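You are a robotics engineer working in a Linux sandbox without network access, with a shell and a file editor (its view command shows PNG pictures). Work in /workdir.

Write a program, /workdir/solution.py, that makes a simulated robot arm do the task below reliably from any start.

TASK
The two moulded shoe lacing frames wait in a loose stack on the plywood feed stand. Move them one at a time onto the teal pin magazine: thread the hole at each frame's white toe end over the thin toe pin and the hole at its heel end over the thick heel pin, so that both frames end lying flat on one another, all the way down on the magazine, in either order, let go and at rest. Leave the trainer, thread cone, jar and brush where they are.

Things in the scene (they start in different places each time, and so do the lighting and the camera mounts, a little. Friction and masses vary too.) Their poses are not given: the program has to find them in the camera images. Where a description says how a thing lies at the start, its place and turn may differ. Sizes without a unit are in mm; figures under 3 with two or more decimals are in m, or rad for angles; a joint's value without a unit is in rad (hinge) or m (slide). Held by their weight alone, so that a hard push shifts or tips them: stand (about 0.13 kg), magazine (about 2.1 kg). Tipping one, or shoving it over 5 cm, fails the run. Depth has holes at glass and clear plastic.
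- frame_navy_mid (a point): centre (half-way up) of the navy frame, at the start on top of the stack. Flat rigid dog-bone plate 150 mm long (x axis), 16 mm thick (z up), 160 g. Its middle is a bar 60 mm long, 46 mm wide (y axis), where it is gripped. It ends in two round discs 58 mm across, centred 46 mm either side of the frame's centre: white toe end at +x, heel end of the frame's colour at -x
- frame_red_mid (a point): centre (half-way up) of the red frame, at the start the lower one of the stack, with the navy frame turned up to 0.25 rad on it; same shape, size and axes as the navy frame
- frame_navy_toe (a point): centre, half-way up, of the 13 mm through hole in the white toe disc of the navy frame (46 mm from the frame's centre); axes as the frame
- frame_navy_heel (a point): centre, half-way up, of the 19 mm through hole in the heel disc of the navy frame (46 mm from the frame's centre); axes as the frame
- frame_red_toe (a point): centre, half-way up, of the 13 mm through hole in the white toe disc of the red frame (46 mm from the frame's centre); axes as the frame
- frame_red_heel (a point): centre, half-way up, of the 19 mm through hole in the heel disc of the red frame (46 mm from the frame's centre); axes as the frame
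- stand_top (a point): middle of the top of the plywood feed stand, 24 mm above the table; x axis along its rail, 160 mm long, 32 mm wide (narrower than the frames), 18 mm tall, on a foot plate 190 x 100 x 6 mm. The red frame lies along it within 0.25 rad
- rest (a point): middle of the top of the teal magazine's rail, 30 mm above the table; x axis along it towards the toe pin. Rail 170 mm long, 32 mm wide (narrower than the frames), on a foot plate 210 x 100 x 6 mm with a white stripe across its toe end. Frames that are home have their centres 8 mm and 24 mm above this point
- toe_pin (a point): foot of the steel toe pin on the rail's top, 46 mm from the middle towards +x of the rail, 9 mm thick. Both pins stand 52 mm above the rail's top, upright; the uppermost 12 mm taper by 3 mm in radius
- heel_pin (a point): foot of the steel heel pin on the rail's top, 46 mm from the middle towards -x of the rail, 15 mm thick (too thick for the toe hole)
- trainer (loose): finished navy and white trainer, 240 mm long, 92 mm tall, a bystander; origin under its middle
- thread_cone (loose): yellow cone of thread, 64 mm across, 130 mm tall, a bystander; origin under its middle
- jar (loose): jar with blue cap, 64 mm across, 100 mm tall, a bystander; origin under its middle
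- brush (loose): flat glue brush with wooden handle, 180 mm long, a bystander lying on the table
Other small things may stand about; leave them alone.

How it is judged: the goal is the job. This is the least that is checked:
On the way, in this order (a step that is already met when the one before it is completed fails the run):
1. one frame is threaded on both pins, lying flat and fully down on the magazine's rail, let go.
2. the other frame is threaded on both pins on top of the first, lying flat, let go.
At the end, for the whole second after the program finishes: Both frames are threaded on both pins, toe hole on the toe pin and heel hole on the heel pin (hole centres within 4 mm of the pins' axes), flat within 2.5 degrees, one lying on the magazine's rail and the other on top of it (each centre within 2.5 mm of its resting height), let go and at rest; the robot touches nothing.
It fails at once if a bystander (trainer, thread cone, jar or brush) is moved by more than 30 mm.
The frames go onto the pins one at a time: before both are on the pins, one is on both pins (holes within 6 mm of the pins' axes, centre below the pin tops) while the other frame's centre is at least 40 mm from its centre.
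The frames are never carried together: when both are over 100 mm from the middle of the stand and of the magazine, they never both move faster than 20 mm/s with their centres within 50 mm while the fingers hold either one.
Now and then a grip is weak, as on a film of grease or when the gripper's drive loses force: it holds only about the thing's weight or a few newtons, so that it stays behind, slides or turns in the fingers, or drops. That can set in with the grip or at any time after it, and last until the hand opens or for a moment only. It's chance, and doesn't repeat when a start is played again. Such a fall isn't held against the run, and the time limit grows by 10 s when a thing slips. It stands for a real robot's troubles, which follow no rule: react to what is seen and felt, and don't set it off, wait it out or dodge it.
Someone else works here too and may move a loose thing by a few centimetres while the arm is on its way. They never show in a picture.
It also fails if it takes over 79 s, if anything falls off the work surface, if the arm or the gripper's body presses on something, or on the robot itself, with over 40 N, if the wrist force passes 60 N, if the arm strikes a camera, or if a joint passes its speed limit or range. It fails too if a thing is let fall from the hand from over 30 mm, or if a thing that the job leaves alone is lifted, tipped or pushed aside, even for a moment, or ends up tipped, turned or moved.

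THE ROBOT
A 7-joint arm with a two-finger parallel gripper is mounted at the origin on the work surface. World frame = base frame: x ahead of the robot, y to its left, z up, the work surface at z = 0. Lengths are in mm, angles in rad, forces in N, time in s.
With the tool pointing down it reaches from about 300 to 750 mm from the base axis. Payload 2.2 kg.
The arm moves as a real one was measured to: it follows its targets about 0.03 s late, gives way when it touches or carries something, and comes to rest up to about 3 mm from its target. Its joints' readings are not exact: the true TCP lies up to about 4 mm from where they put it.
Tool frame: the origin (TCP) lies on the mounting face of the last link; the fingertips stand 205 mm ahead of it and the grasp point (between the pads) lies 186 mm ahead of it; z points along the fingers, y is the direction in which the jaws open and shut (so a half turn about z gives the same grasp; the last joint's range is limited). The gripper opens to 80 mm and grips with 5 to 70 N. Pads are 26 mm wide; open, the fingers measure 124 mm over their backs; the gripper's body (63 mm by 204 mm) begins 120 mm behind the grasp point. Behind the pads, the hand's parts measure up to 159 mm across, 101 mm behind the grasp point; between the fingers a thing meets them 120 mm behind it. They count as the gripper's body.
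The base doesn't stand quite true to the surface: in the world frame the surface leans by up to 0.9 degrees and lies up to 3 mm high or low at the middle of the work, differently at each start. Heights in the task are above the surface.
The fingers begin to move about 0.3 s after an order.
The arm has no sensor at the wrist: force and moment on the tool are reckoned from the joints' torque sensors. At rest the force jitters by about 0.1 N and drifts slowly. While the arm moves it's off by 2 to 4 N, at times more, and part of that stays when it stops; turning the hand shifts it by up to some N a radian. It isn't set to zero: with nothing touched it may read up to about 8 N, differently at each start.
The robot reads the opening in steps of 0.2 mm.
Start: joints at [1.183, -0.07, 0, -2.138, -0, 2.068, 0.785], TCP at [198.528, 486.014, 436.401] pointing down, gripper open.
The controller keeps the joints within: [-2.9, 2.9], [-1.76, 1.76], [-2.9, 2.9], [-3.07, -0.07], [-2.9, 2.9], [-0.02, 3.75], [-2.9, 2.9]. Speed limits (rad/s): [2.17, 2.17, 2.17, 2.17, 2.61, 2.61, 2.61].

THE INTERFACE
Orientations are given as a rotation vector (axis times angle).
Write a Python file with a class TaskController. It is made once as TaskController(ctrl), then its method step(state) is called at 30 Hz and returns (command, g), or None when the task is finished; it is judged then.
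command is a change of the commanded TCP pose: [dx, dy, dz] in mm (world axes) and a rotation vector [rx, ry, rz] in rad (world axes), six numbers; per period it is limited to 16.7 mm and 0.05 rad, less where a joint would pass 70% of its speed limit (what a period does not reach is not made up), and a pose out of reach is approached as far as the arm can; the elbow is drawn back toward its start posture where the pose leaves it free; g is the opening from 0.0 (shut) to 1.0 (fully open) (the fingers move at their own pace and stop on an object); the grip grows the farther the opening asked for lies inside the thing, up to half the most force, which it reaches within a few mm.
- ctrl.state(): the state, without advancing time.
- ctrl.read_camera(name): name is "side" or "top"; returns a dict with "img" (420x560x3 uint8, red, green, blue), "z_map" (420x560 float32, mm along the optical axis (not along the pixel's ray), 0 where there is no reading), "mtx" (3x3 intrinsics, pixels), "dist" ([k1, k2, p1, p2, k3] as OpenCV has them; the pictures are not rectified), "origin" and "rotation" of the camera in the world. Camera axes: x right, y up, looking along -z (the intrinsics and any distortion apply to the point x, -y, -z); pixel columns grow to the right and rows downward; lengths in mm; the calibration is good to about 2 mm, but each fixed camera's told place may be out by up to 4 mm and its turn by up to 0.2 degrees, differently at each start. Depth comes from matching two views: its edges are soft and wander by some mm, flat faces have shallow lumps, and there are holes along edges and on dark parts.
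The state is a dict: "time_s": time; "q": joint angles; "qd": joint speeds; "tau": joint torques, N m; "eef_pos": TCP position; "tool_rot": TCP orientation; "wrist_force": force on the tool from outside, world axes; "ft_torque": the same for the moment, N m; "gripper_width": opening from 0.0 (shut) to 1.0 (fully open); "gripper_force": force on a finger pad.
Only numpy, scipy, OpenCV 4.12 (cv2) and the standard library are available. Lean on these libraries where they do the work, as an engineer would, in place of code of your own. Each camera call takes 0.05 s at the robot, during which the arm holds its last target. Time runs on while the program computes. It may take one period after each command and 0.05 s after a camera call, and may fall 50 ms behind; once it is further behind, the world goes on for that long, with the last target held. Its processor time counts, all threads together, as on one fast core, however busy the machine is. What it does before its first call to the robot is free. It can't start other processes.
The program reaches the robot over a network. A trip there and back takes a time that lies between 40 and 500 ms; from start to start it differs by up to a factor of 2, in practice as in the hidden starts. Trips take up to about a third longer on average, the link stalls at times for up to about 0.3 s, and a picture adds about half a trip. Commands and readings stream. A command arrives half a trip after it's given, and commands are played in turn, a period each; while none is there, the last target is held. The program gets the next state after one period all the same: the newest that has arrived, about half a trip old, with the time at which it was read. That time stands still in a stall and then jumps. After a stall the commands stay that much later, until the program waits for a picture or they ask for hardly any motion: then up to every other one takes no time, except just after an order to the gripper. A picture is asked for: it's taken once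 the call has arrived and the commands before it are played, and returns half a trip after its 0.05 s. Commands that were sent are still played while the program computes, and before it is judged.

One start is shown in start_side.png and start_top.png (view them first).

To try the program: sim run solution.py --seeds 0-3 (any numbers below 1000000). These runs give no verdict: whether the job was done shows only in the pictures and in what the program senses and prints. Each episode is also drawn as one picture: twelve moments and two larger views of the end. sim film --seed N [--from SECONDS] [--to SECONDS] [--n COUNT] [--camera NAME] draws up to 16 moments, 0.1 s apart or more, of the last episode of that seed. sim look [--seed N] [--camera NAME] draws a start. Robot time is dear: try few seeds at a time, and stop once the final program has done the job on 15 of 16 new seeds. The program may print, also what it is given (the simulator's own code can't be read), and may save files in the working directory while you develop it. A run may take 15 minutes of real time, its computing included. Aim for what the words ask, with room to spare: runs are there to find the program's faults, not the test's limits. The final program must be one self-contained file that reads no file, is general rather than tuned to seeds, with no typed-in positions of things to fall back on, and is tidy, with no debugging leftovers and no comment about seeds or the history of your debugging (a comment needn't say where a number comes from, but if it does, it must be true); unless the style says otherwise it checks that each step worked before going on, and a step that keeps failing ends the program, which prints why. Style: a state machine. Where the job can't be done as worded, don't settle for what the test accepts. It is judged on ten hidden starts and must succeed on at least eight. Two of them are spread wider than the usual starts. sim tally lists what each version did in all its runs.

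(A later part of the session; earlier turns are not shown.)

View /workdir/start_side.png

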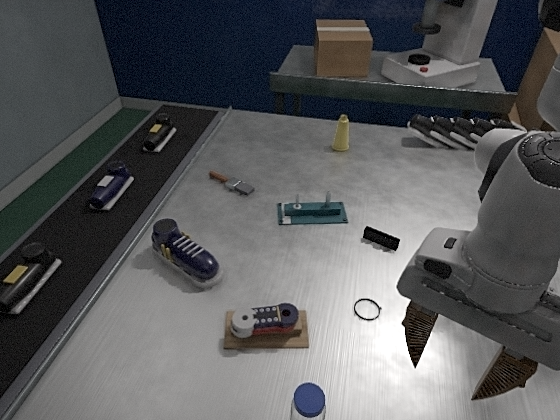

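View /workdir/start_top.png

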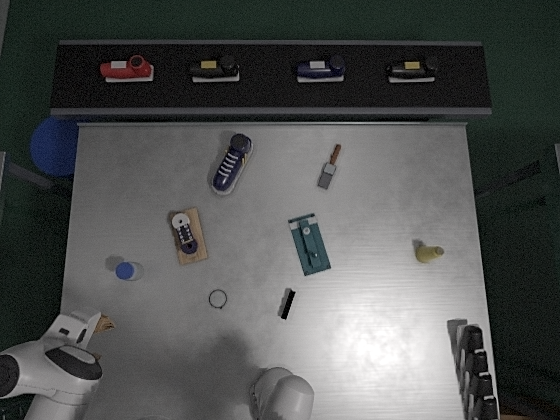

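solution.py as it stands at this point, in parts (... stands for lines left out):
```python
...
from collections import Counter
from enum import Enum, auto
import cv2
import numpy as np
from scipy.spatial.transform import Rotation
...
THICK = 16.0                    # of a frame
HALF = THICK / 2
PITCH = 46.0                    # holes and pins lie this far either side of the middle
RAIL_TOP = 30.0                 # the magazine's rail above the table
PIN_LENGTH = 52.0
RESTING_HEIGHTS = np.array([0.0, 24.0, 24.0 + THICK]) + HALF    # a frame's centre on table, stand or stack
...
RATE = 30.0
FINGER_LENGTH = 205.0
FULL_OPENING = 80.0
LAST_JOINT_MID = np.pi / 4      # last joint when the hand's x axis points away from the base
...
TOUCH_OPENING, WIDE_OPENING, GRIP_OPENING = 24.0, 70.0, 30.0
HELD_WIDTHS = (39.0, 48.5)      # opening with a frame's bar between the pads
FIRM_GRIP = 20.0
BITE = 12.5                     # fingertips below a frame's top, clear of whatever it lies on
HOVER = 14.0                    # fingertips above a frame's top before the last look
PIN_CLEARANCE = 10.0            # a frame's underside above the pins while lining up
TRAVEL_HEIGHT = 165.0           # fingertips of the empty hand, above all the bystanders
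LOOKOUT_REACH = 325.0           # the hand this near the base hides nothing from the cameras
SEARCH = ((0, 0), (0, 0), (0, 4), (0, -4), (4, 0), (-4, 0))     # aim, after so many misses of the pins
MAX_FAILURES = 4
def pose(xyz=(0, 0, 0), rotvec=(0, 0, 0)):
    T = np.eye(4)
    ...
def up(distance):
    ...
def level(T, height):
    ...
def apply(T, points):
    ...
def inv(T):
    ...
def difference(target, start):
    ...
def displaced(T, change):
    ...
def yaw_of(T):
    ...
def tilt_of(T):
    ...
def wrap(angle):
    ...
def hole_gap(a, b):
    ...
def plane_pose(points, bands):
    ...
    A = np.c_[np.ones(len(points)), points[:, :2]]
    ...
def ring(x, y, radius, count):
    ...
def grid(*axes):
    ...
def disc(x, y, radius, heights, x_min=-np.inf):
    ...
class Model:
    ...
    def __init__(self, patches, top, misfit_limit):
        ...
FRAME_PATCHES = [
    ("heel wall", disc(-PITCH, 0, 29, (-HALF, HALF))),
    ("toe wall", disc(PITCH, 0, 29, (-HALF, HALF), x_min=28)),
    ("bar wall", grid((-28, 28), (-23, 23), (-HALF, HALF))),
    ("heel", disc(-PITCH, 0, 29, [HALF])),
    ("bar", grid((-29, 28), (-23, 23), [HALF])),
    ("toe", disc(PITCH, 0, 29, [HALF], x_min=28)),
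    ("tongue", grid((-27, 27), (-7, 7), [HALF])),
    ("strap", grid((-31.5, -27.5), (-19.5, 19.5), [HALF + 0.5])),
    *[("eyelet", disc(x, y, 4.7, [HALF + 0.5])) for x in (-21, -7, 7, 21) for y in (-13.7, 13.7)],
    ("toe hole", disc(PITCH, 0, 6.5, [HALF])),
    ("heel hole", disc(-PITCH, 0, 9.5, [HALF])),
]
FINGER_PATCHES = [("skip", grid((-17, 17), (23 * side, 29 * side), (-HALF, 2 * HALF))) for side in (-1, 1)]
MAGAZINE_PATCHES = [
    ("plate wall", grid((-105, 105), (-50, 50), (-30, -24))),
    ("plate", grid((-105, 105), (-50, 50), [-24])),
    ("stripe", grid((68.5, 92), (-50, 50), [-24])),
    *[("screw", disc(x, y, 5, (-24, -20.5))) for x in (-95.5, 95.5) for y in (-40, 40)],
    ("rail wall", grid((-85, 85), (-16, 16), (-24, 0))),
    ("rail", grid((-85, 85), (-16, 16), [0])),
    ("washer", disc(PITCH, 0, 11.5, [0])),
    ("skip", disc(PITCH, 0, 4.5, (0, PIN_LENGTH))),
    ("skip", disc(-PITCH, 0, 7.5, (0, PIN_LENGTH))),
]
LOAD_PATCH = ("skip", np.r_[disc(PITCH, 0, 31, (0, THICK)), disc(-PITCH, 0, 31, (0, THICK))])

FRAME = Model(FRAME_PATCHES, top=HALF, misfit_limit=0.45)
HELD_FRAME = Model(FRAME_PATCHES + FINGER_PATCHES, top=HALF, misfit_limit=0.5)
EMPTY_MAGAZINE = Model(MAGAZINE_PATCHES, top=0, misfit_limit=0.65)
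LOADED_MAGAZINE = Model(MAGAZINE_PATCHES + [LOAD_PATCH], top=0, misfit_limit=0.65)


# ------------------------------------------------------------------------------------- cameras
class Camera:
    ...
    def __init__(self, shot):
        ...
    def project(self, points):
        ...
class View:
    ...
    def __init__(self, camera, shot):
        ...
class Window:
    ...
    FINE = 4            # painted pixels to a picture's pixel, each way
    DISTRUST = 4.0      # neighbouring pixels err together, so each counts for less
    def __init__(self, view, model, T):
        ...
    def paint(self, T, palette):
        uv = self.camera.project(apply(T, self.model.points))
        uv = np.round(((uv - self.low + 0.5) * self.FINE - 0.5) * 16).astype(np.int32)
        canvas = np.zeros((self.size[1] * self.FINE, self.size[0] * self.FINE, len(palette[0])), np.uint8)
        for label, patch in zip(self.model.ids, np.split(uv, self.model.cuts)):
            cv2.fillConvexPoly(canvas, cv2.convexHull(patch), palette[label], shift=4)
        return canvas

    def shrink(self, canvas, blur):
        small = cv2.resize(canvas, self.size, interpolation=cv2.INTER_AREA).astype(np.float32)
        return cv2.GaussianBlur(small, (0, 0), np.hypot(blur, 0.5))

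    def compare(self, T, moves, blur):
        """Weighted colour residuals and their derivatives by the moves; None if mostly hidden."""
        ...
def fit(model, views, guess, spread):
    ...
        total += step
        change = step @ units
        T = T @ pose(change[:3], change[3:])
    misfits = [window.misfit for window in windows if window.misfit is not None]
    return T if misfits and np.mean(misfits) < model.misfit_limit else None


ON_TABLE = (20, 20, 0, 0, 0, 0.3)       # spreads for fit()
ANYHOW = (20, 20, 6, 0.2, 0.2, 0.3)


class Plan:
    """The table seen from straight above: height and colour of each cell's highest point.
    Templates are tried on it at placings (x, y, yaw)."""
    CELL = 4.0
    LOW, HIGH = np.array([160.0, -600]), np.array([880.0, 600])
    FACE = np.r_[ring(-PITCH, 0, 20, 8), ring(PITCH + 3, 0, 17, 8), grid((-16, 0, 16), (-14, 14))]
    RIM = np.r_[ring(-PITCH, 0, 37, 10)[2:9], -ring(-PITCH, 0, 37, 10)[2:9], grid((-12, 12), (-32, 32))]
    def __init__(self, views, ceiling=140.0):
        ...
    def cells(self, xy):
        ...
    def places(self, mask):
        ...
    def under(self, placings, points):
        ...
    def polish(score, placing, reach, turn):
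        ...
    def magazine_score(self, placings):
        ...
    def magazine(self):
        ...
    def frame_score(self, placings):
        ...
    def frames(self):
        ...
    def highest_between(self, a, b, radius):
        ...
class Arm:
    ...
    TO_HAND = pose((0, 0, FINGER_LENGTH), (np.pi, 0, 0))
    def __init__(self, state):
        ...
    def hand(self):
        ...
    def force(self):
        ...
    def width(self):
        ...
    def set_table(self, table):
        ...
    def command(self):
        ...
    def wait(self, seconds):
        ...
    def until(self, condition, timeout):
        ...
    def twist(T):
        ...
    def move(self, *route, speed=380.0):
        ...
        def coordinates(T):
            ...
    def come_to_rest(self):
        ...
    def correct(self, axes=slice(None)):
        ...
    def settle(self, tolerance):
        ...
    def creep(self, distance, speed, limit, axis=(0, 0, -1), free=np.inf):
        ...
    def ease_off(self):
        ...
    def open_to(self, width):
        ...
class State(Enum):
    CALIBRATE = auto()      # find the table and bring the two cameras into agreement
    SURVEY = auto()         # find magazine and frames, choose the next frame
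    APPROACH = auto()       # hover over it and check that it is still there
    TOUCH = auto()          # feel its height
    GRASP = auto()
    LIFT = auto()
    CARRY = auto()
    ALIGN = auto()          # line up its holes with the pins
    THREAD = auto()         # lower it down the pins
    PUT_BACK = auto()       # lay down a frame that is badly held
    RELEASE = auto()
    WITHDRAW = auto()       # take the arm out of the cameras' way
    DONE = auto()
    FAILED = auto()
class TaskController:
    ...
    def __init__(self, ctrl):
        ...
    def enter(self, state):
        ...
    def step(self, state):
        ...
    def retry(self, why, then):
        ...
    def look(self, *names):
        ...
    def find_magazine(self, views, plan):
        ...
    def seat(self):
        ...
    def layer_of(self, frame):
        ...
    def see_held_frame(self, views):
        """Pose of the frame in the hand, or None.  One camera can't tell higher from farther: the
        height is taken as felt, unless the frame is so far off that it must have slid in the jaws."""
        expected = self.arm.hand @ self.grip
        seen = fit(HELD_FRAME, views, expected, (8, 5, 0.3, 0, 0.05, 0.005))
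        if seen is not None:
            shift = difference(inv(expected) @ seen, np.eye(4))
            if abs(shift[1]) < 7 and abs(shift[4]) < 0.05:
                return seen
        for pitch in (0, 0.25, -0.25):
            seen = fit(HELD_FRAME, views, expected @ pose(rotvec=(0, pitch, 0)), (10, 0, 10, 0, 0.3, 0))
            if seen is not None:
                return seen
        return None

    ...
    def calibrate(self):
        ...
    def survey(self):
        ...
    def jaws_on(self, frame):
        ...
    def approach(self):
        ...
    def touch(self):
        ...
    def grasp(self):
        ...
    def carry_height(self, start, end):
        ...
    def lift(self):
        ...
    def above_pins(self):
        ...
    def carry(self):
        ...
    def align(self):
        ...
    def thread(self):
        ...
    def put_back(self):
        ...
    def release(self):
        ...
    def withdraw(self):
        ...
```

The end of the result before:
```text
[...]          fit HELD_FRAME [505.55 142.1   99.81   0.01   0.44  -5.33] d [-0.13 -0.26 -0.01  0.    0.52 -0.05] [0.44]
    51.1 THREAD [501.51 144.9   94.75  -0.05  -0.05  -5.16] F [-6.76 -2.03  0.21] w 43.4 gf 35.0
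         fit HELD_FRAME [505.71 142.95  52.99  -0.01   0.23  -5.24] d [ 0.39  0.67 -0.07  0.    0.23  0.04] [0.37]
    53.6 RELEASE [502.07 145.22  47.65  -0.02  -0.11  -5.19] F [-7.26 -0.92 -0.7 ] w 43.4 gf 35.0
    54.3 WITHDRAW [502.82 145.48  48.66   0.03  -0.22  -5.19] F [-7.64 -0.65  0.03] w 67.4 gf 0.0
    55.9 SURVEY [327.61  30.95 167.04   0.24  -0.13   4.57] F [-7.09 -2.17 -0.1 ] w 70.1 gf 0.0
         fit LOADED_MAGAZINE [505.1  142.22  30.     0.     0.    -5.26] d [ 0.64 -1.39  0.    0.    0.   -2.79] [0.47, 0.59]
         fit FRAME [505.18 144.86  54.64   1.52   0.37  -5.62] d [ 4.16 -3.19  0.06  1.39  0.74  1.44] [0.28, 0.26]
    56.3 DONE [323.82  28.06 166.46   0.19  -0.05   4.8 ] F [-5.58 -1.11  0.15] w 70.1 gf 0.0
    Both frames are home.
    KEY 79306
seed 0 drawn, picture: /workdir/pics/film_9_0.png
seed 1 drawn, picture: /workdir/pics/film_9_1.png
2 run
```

```bash
cd /workdir; cat > show.py <<'E'
import sys,pickle,importlib,cv2,numpy as np
import solution as S
np.set_printoptions(precision=2,suppress=True,linewidth=200)
def sh(T): return None if T is None else np.r_[T[:3,3],np.degrees(S.Rotation.from_matrix(T[:3,:3]).as_euler('xyz'))]
_c={}
def view(shots,i):
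    st,n,shot,P,t=shots[i]
    if n not in _c: _c[n]=S.Camera(shot)
    import copy; c=copy.copy(_c[n]); c.pose=P
    return S.View(c,shot)
def crop(v,T,model,size=320):
    uv=v.camera.project(S.apply(T,model.points)); c=(uv.min(0)+uv.max(0))/2; h=max(np.ptp(uv,axis=0))/2+10
    k=size/(2*h); A=np.array([[k,0,size/2-k*c[0]],[0,k,size/2-k*c[1]]])
    im=cv2.warpAffine(v.img,A,(size,size),flags=cv2.INTER_CUBIC).clip(0,255).astype(np.uint8)[...,::-1].copy()
    for l,p in zip(model.ids,np.split(uv@A[:,:2].T+A[:,2],model.cuts)):
        if model.labels[l] in('toe','heel','toe hole','heel hole','plate','washer','strap'):
            cv2.polylines(im,[cv2.convexHull(np.round(p*16).astype(np.int32))],True,(0,255,0),1,cv2.LINE_AA,4)
    return im
def sheet(ims,name='a.png',n=6):
    ims=ims+[ims[0]*0]*(-len(ims)%n)
    cv2.imwrite(name,np.vstack([np.hstack(ims[i:i+n]) for i in range(0,len(ims),n)]))
if __name__=='__main__':
    log,shots,fits=pickle.load(open(f'data/run_{sys.argv[1]}.pkl','rb'))
    t0,t1=(float(x) for x in sys.argv[2:4]) if len(sys.argv)>2 else (0,999)
    ims=[]
    for name,idx,guess,spread,T,mis in fits:
        if T is None and len(idx)>1 and min(m or 1 for m in mis)>.58: continue
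        for i,m in zip(idx,mis):
            if not t0<=shots[i][4]<=t1: continue
            im=crop(view(shots,i),guess if T is None else T,getattr(S,name))
            cv2.putText(im,'%.1f %s %s %s'%(shots[i][4],shots[i][0],m and '%.2f'%m,'X' if T is None else ''),(3,14),0,.5,(0,255,255)); ims.append(im)
    sheet(ims)
E
python3 show.py 79306 0 52
```

View /workdir/a.png

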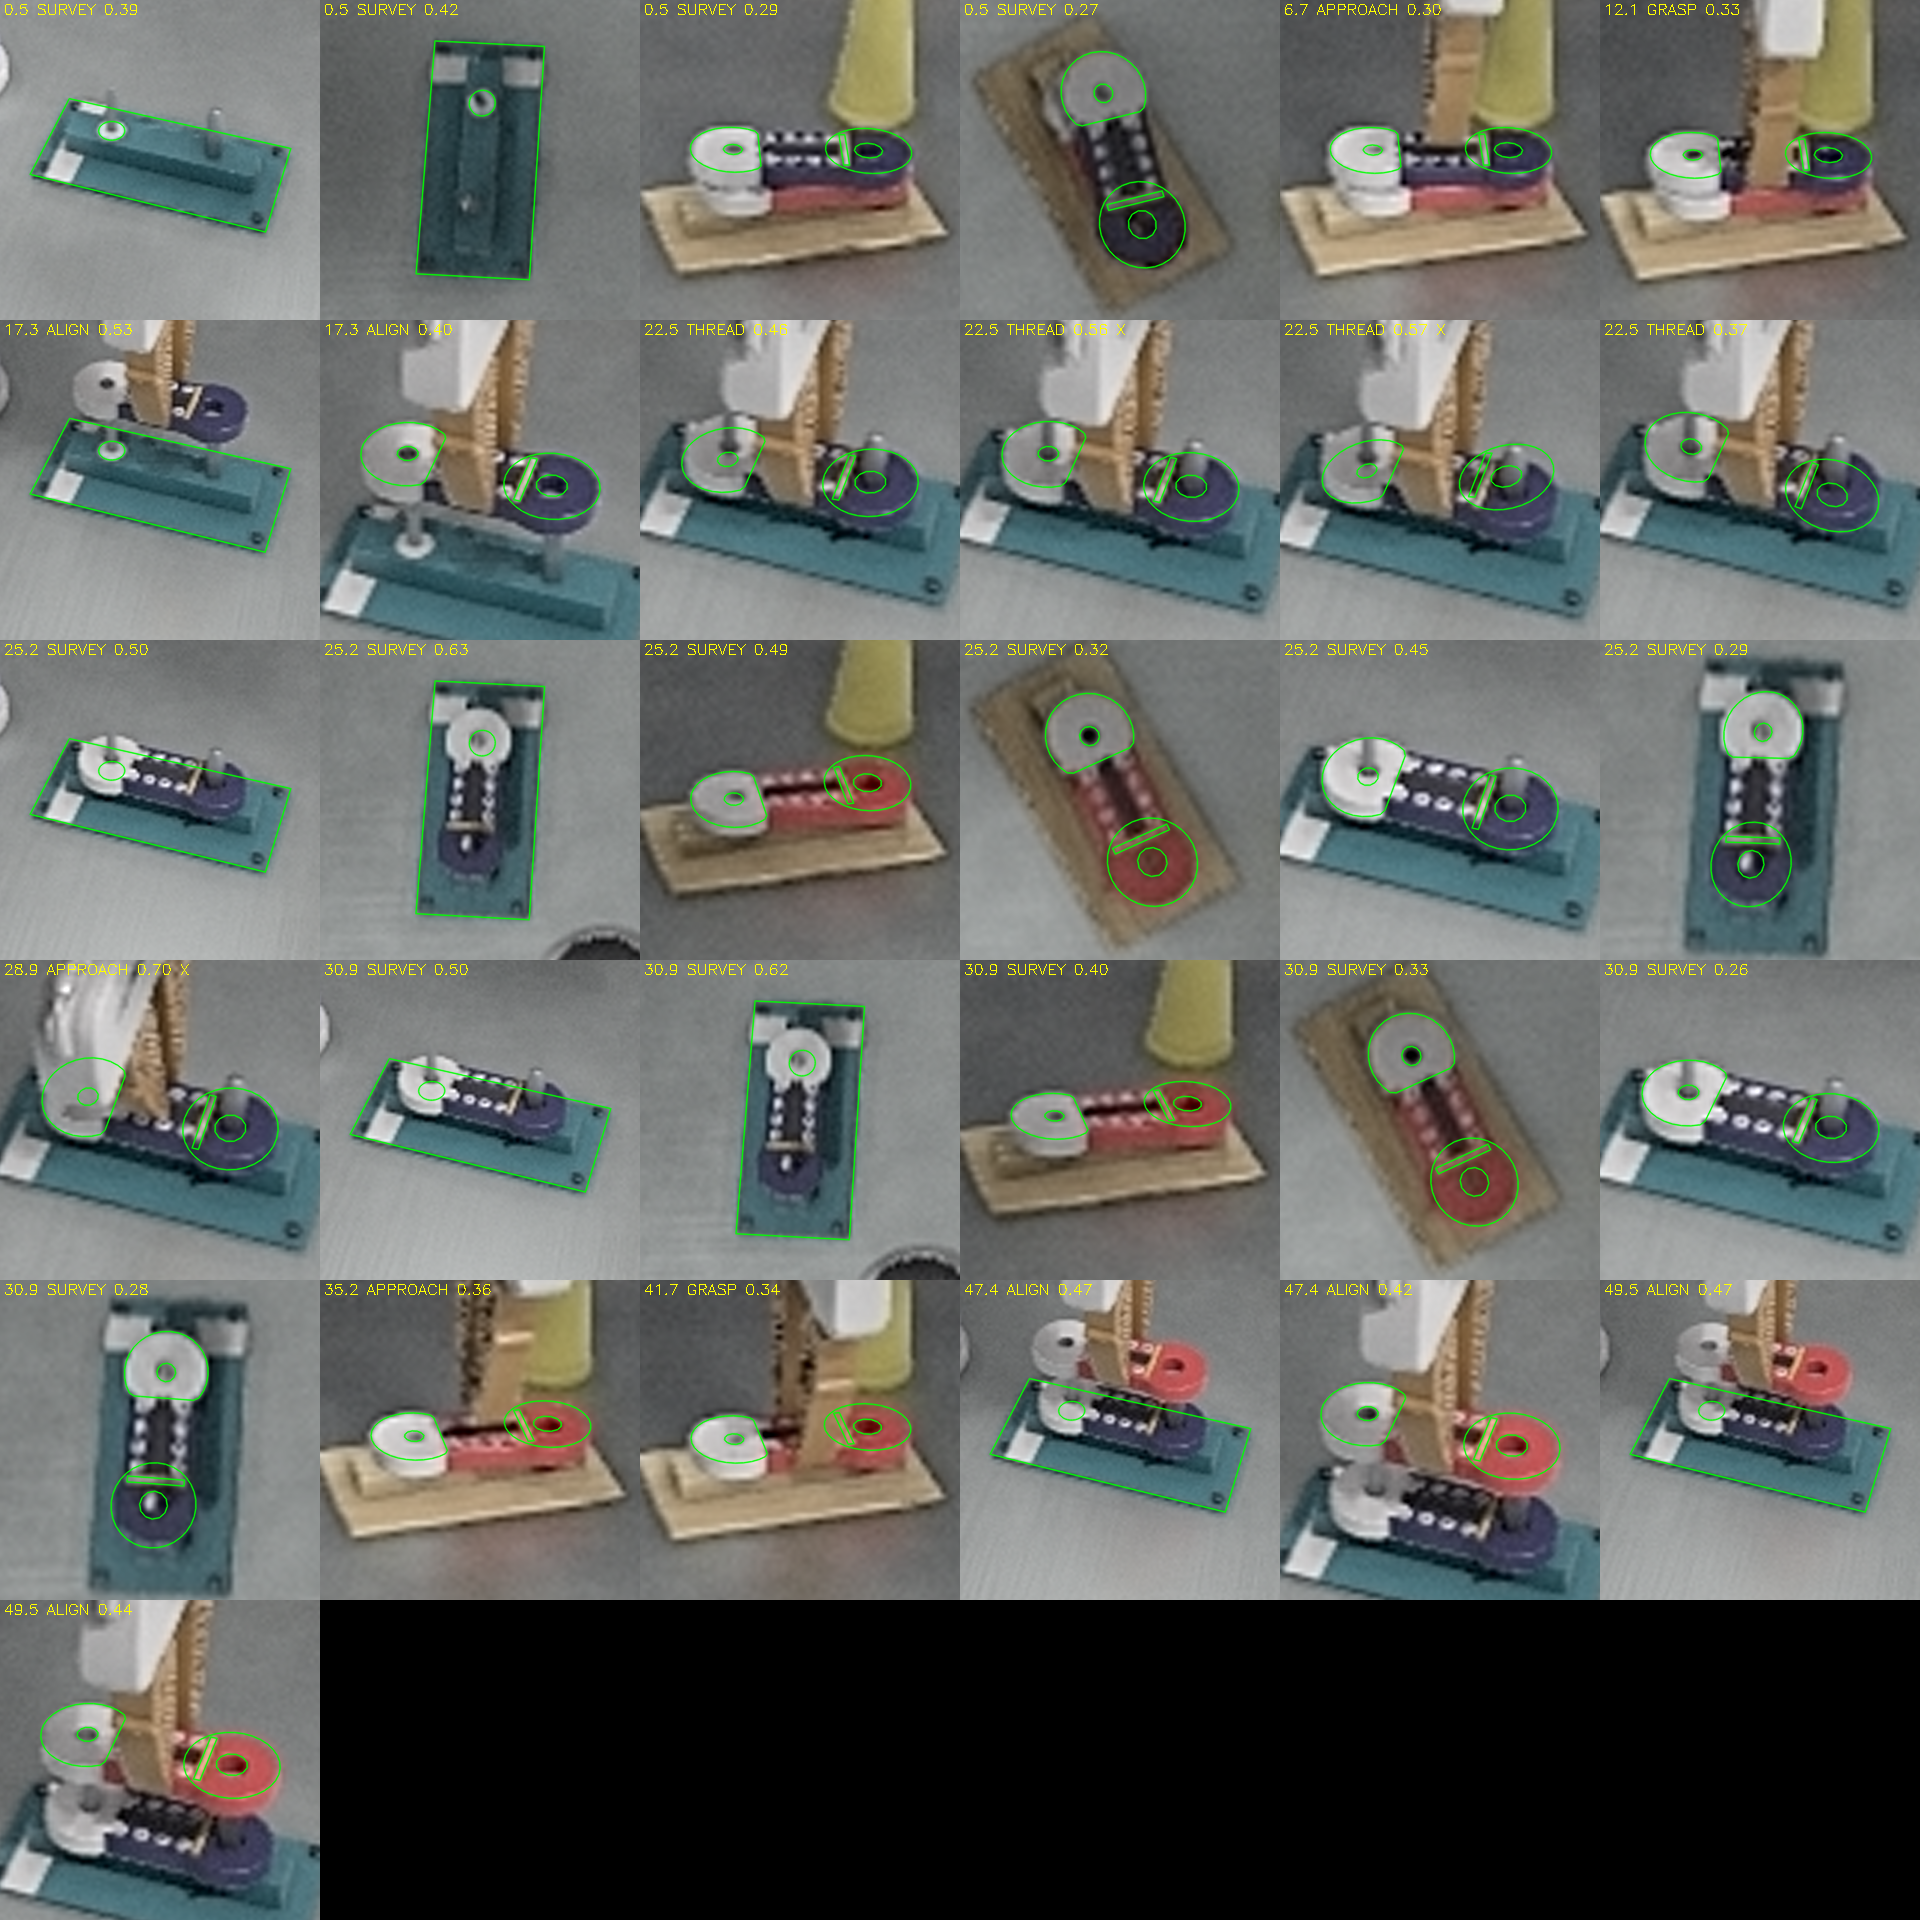

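```bash
cd /workdir; cp solution.py sol_v1.py; python3 - <<'E'
s=open('solution.py').read()
a=s.index('    def shrink(self'); b=s.index('ON_TABLE = ')
new='''    def shrink(self, canvas):
        small = cv2.resize(canvas, self.size, interpolation=cv2.INTER_AREA).astype(np.float32)
        return cv2.GaussianBlur(small, (3, 3), 0.5)

    def compare(self, T, moves, blur):
        """Blurred colour residuals and their derivatives by the moves; None if mostly hidden."""
        count = len(self.model.labels)
        labels = self.paint(T, [(i,) for i in range(count)])
        cover = np.dstack([self.shrink(cv2.compare(labels, i, cv2.CMP_EQ)) for i in range(count)]) / 255
        in_front = cv2.transform(self.cloud, inv(T)[:3])[..., 2] > self.model.top + 10
        hidden = (cv2.dilate(in_front.astype(np.uint8), np.ones((3, 3))) > 0) | (cover[..., 1] > 0.2)
        inside = cover[..., 0] < 0.97
        use = inside & ~hidden
        if use.sum() < max(0.25 * inside.sum(), 40):
            self.misfit = None
            return None

        # The background is carried in from around the outline.
        behind = local_mean(self.img, ~inside & ~hidden, 1.0 + blur / 2)
        A, target = cover[use][:, 1:], (self.img - cover[..., :1] * behind)[use]
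        mean, weight = self.img[use].mean(0), np.ones(len(A))
        for _ in range(3):
            weighted = A.T * weight
            colours = np.linalg.solve(weighted @ A + RIDGE * np.eye(count - 1), weighted @ target + RIDGE * mean)
            error = np.linalg.norm(target - A @ colours, axis=1)
            scale = max(np.median(error), 4.0)
            weight = 1 / (1 + (error / ((2.5 + RB * blur) * scale)) ** 2)
        painted = (cover[..., 1:] @ colours + cover[..., :1] * behind).astype(np.float32)
        detail = [(img - local_mean(img, ~hidden, 2.0))[use].ravel() for img in (self.img, painted)]
        self.misfit = 1 - np.corrcoef(*detail)[0, 1]

        root = np.zeros((*use.shape, 1), np.float32)
        root[use, 0] = np.sqrt(weight) / (self.DISTRUST * scale)

        def soften(img):
            return (cv2.GaussianBlur(img * root, (0, 0), blur) if blur else img * root)[use].ravel()

        palette = [(0, 0, 0, 0)] + [(*np.clip(c, 0, 255).tolist(), 255) for c in colours]
        changes = [(self.shrink(self.paint(T @ move, palette)) - self.shrink(self.paint(T @ inv(move), palette))) / 2
                   for move in moves]
        columns = [soften(change[..., :3] - change[..., 3:] / 255 * behind) for change in changes]
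        return np.stack(columns, 1), soften(self.img - painted)


RIDGE, RB, GAIN = 0.3, 1.0, 1.3
SCHED = [(2, 2, 2, 1.2, 1.2, 0.6, 0.6, 0, 0, 0)]


def local_mean(img, mask, sigma):
    mask = mask.astype(np.float32)
    return cv2.GaussianBlur(img * mask[..., None], (0, 0), sigma) / (cv2.GaussianBlur(mask, (0, 0), sigma)[..., None] + 1e-6)


def descend(windows, guess, spread, blurs):
    steps = np.array([1.0, 1.0, 1.0, 0.04, 0.02, 0.02])
    free = np.flatnonzero(spread)
    units = np.diag(steps)[free]
    moves = [pose(unit[:3], unit[3:]) for unit in units]
    prior = np.diag((steps[free] / np.array(spread)[free]) ** 2)
    T, total = guess, np.zeros(len(free))
    for blur in blurs:
        hessian, slope = prior.copy(), -prior @ total
        for J, residual in filter(None, [window.compare(T, moves, blur) for window in windows]):
            hessian += J.T @ J
            slope += J.T @ residual
        step = np.clip(GAIN * np.linalg.solve(hessian, slope), -4, 4)
        total += step
        change = step @ units
        T = T @ pose(change[:3], change[3:])
    return np.mean([window.misfit for window in windows if window.misfit is not None] or [1]), T


def fit(model, views, guess, spread):
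    """The model's pose that best explains the views, or None if it does not explain them.

    spread is how far the guess may be out in x, y, z, roll, pitch and yaw, in the model's axes;
    0 holds that part fixed."""
    windows = [Window(view, model, guess) for view in views]
    misfit, T = min((descend(windows, guess, spread, blurs) for blurs in SCHED), key=lambda result: result[0])
    global LAST; LAST = misfit, T
    return T if misfit < model.misfit_limit else None


'''
open('solution.py','w').write(s[:a]+new+s[b:])
E
cat > bench.py <<'E'
import os; os.environ['OMP_NUM_THREADS']='1'; os.environ['OPENBLAS_NUM_THREADS']='1'
from show import *
import glob,time
from multiprocessing import Pool
def cases():
    C=[]
    for f in sorted(glob.glob('data/run_*.pkl')):
        log,shots,fits=pickle.load(open(f,'rb')); seen=set()
        for name,idx,guess,spread,T,mis in fits:
            if not idx: continue
            st=shots[idx[0]][0]; V=[view(shots,i) for i in idx]; m=getattr(S,name)
            if name=='FRAME' and st=='SURVEY':
                if T is None: C.append(('neg',m,V,guess,S.ANYHOW)); continue
                z=min((32,48,38,54,8),key=lambda z:abs(z-guess[2,3])); g=S.level(T,z); sp=S.ANYHOW
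            elif name=='HELD_FRAME':
                if idx[0] in seen: continue
                seen.add(idx[0]); g=guess; sp=spread
            elif T is None: continue
            else: g=T; sp=spread
            w=[S.Window(v,m,g) for v in V]; mf,T=S.descend(w,g,S.ON_TABLE if name!='HELD_FRAME' else (8,8,0,0,0,0),(0,)*8)
            C.append((name[-8:]+' '+st,m,V,T,sp))
    return C
C=cases()
def one(a):
    cfg,i,k=a
    for n,v in cfg.items(): setattr(S,n,v)
    kind,m,V,T,sp=C[i]; r=np.random.RandomState(i*100+k); an=r.rand()*6.28; d=(0,3,5,7,9,12)[k]
    g=T@S.pose((d*np.cos(an),d*np.sin(an),0),(0,0,r.randn()*.04*(k>0)*(sp[5]>.1)))
    if sp==S.ANYHOW and k: g=g@S.pose((0,0,r.randn()),(r.randn()*.04,r.randn()*.02,0))
    t=time.process_time(); S.fit(m,V,g,sp); mf,X=S.LAST
    return kind,d,S.hole_gap(X,T),mf,time.process_time()-t,S.tilt_of(X)
def run(cfg):
    with Pool(4) as p: R=p.map(one,[(cfg,i,k) for i in range(len(C)) for k in range(6) if C[i][0]!='neg' or k<1])
    print(cfg,'t %.2f'%np.mean([r[4] for r in R]))
    for kind in sorted({r[0] for r in R}):
        Q=np.array([r[1:] for r in R if r[0]==kind]); ok=Q[:,1]<2.2
        print('  %-18s'%kind,np.array([ok[Q[:,0]==d].mean() for d in sorted(set(Q[:,0]))]),'good mf',np.percentile(Q[ok,2],[50,100]) if ok.any() else '','bad mf',np.sort(Q[Q[:,1]>3.5,2])[:4],'tilt %.3f'%Q[ok,4].max() if ok.any() else '')
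if __name__=='__main__':
    for cfg in eval(sys.argv[1]): run(cfg)
E
python3 bench.py "[{}, dict(RB=0), dict(RB=4), dict(RB=1,GAIN=1.8), dict(GAIN=1.3,SCHED=[(3,3,3,2,2,1.2,1.2,.6,0,0)])]"
```

```text
{} t 0.09
  FRAME APPROACH     [1.   1.   1.   1.   0.75 0.5 ] good mf [0.21 0.31] bad mf [0.53 0.55 0.64] tilt 0.000
  FRAME SURVEY       [1. 1. 1. 1. 1. 1.] good mf [0.16 0.39] bad mf [] tilt 0.265
  LD_FRAME ALIGN     [1. 1. 1. 1. 1. 1.] good mf [0.24 0.28] bad mf [] tilt 0.009
  LD_FRAME GRASP     [1.   1.   1.   1.   0.75 0.5 ] good mf [0.22 0.29] bad mf [0.48 0.48 0.63] tilt 0.002
  LD_FRAME THREAD    [1.   1.   1.   1.   0.75 0.5 ] good mf [0.19 0.22] bad mf [0.32 0.33 0.36] tilt 0.033
  MAGAZINE ALIGN     [1. 1. 1. 1. 1. 1.] good mf [0.25 0.4 ] bad mf [] tilt 0.000
  MAGAZINE SURVEY    [1. 1. 1. 1. 1. 1.] good mf [0.21 0.29] bad mf [] tilt 0.000
  neg                [0.06] good mf [0.84 0.84] bad mf [0.47 0.58 0.59 0.63] tilt 0.237
{'RB': 0} t 0.09
  FRAME APPROACH     [1.   1.   1.   0.5  0.75 0.5 ] good mf [0.21 0.24] bad mf [0.37 0.55 0.61 0.63] tilt 0.000
  FRAME SURVEY       [1.  1.  1.  0.8 1.  1. ] good mf [0.16 0.24] bad mf [] tilt 0.228
  LD_FRAME ALIGN     [1. 1. 1. 1. 1. 1.] good mf [0.24 0.28] bad mf [] tilt 0.009
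  LD_FRAME GRASP     [1.   1.   1.   1.   0.75 0.5 ] good mf [0.22 0.29] bad mf [0.48 0.48 0.61] tilt 0.002
  LD_FRAME THREAD    [1.   1.   1.   1.   0.75 0.75] good mf [0.19 0.23] bad mf [0.33] tilt 0.034
  MAGAZINE ALIGN     [1.  1.  1.  0.8 0.8 0.6] good mf [0.25 0.39] bad mf [] tilt 0.000
  MAGAZINE SURVEY    [1. 1. 1. 1. 1. 1.] good mf [0.21 0.29] bad mf [] tilt 0.000
  neg                [0.06] good mf [0.58 0.58] bad mf [0.55 0.58 0.6  0.62] tilt 0.364
{'RB': 4} t 0.10
  FRAME APPROACH     [1.  1.  1.  1.  1.  0.5] good mf [0.2  0.24] bad mf [0.6  0.62] tilt 0.000
  FRAME SURVEY       [1. 1. 1. 1. 1. 1.] good mf [0.16 0.26] bad mf [] tilt 0.269
  LD_FRAME ALIGN     [1. 1. 1. 1. 1. 1.] good mf [0.24 0.28] bad mf [] tilt 0.009
  LD_FRAME GRASP     [1.   1.   1.   1.   1.   0.75] good mf [0.22 0.29] bad mf [0.48] tilt 0.002
  LD_FRAME THREAD    [1.   1.   1.   1.   0.75 0.75] good mf [0.19 0.21] bad mf [0.32 0.5 ] tilt 0.033
  MAGAZINE ALIGN     [1. 1. 1. 1. 1. 1.] good mf [0.25 0.28] bad mf [] tilt 0.000
  MAGAZINE SURVEY    [1. 1. 1. 1. 1. 1.] good mf [0.21 0.29] bad mf [] tilt 0.000
  neg                [0.] good mf  bad mf [0.57 0.62 0.62 0.62] 
{'RB': 1, 'GAIN': 1.8} t 0.10
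  FRAME APPROACH     [1.   1.   1.   1.   0.75 0.5 ] good mf [0.21 0.24] bad mf [0.55 0.57 0.6 ] tilt 0.000
  FRAME SURVEY       [1.  1.  1.  0.9 1.  1. ] good mf [0.16 0.25] bad mf [] tilt 0.266
  LD_FRAME ALIGN     [1. 1. 1. 1. 1. 1.] good mf [0.24 0.28] bad mf [] tilt 0.011
  LD_FRAME GRASP     [1.   1.   1.   1.   0.75 0.75] good mf [0.22 0.36] bad mf [0.48 0.48] tilt 0.002
  LD_FRAME THREAD    [1.   1.   1.   1.   0.75 0.5 ] good mf [0.19 0.21] bad mf [0.3  0.33 0.34] tilt 0.034
  MAGAZINE ALIGN     [1. 1. 1. 1. 1. 1.] good mf [0.25 0.32] bad mf [] tilt 0.000
  MAGAZINE SURVEY    [1. 1. 1. 1. 1. 1.] good mf [0.21 0.29] bad mf [] tilt 0.000
  neg                [0.] good mf  bad mf [0.45 0.47 0.56 0.58] 
{'GAIN': 1.3, 'SCHED': [(3, 3, 3, 2, 2, 1.2, 1.2, 0.6, 0, 0)]} t 0.09
  FRAME APPROACH     [1.   0.75 0.75 0.5  0.75 0.5 ] good mf [0.21 0.24] bad mf [0.44 0.57 0.58 0.63] tilt 0.000
  FRAME SURVEY       [1.  0.9 1.  1.  0.9 1. ] good mf [0.16 0.25] bad mf [0.39] tilt 0.247
  LD_FRAME ALIGN     [1. 1. 1. 1. 1. 1.] good mf [0.24 0.28] bad mf [] tilt 0.009
  LD_FRAME GRASP     [1.  1.  1.  1.  1.  0.5] good mf [0.21 0.29] bad mf [0.48 0.62] tilt 0.002
  LD_FRAME THREAD    [1.   1.   1.   1.   0.75 0.5 ] good mf [0.19 0.22] bad mf [0.29 0.32 0.35] tilt 0.034
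  MAGAZINE ALIGN     [1.  1.  1.  0.8 0.6 0.6] good mf [0.26 0.42] bad mf [] tilt 0.000
  MAGAZINE SURVEY    [1. 1. 1. 1. 1. 1.] good mf [0.23 0.3 ] bad mf [] tilt 0.000
  neg                [0.] good mf  bad mf [0.55 0.57 0.61 0.61]
```

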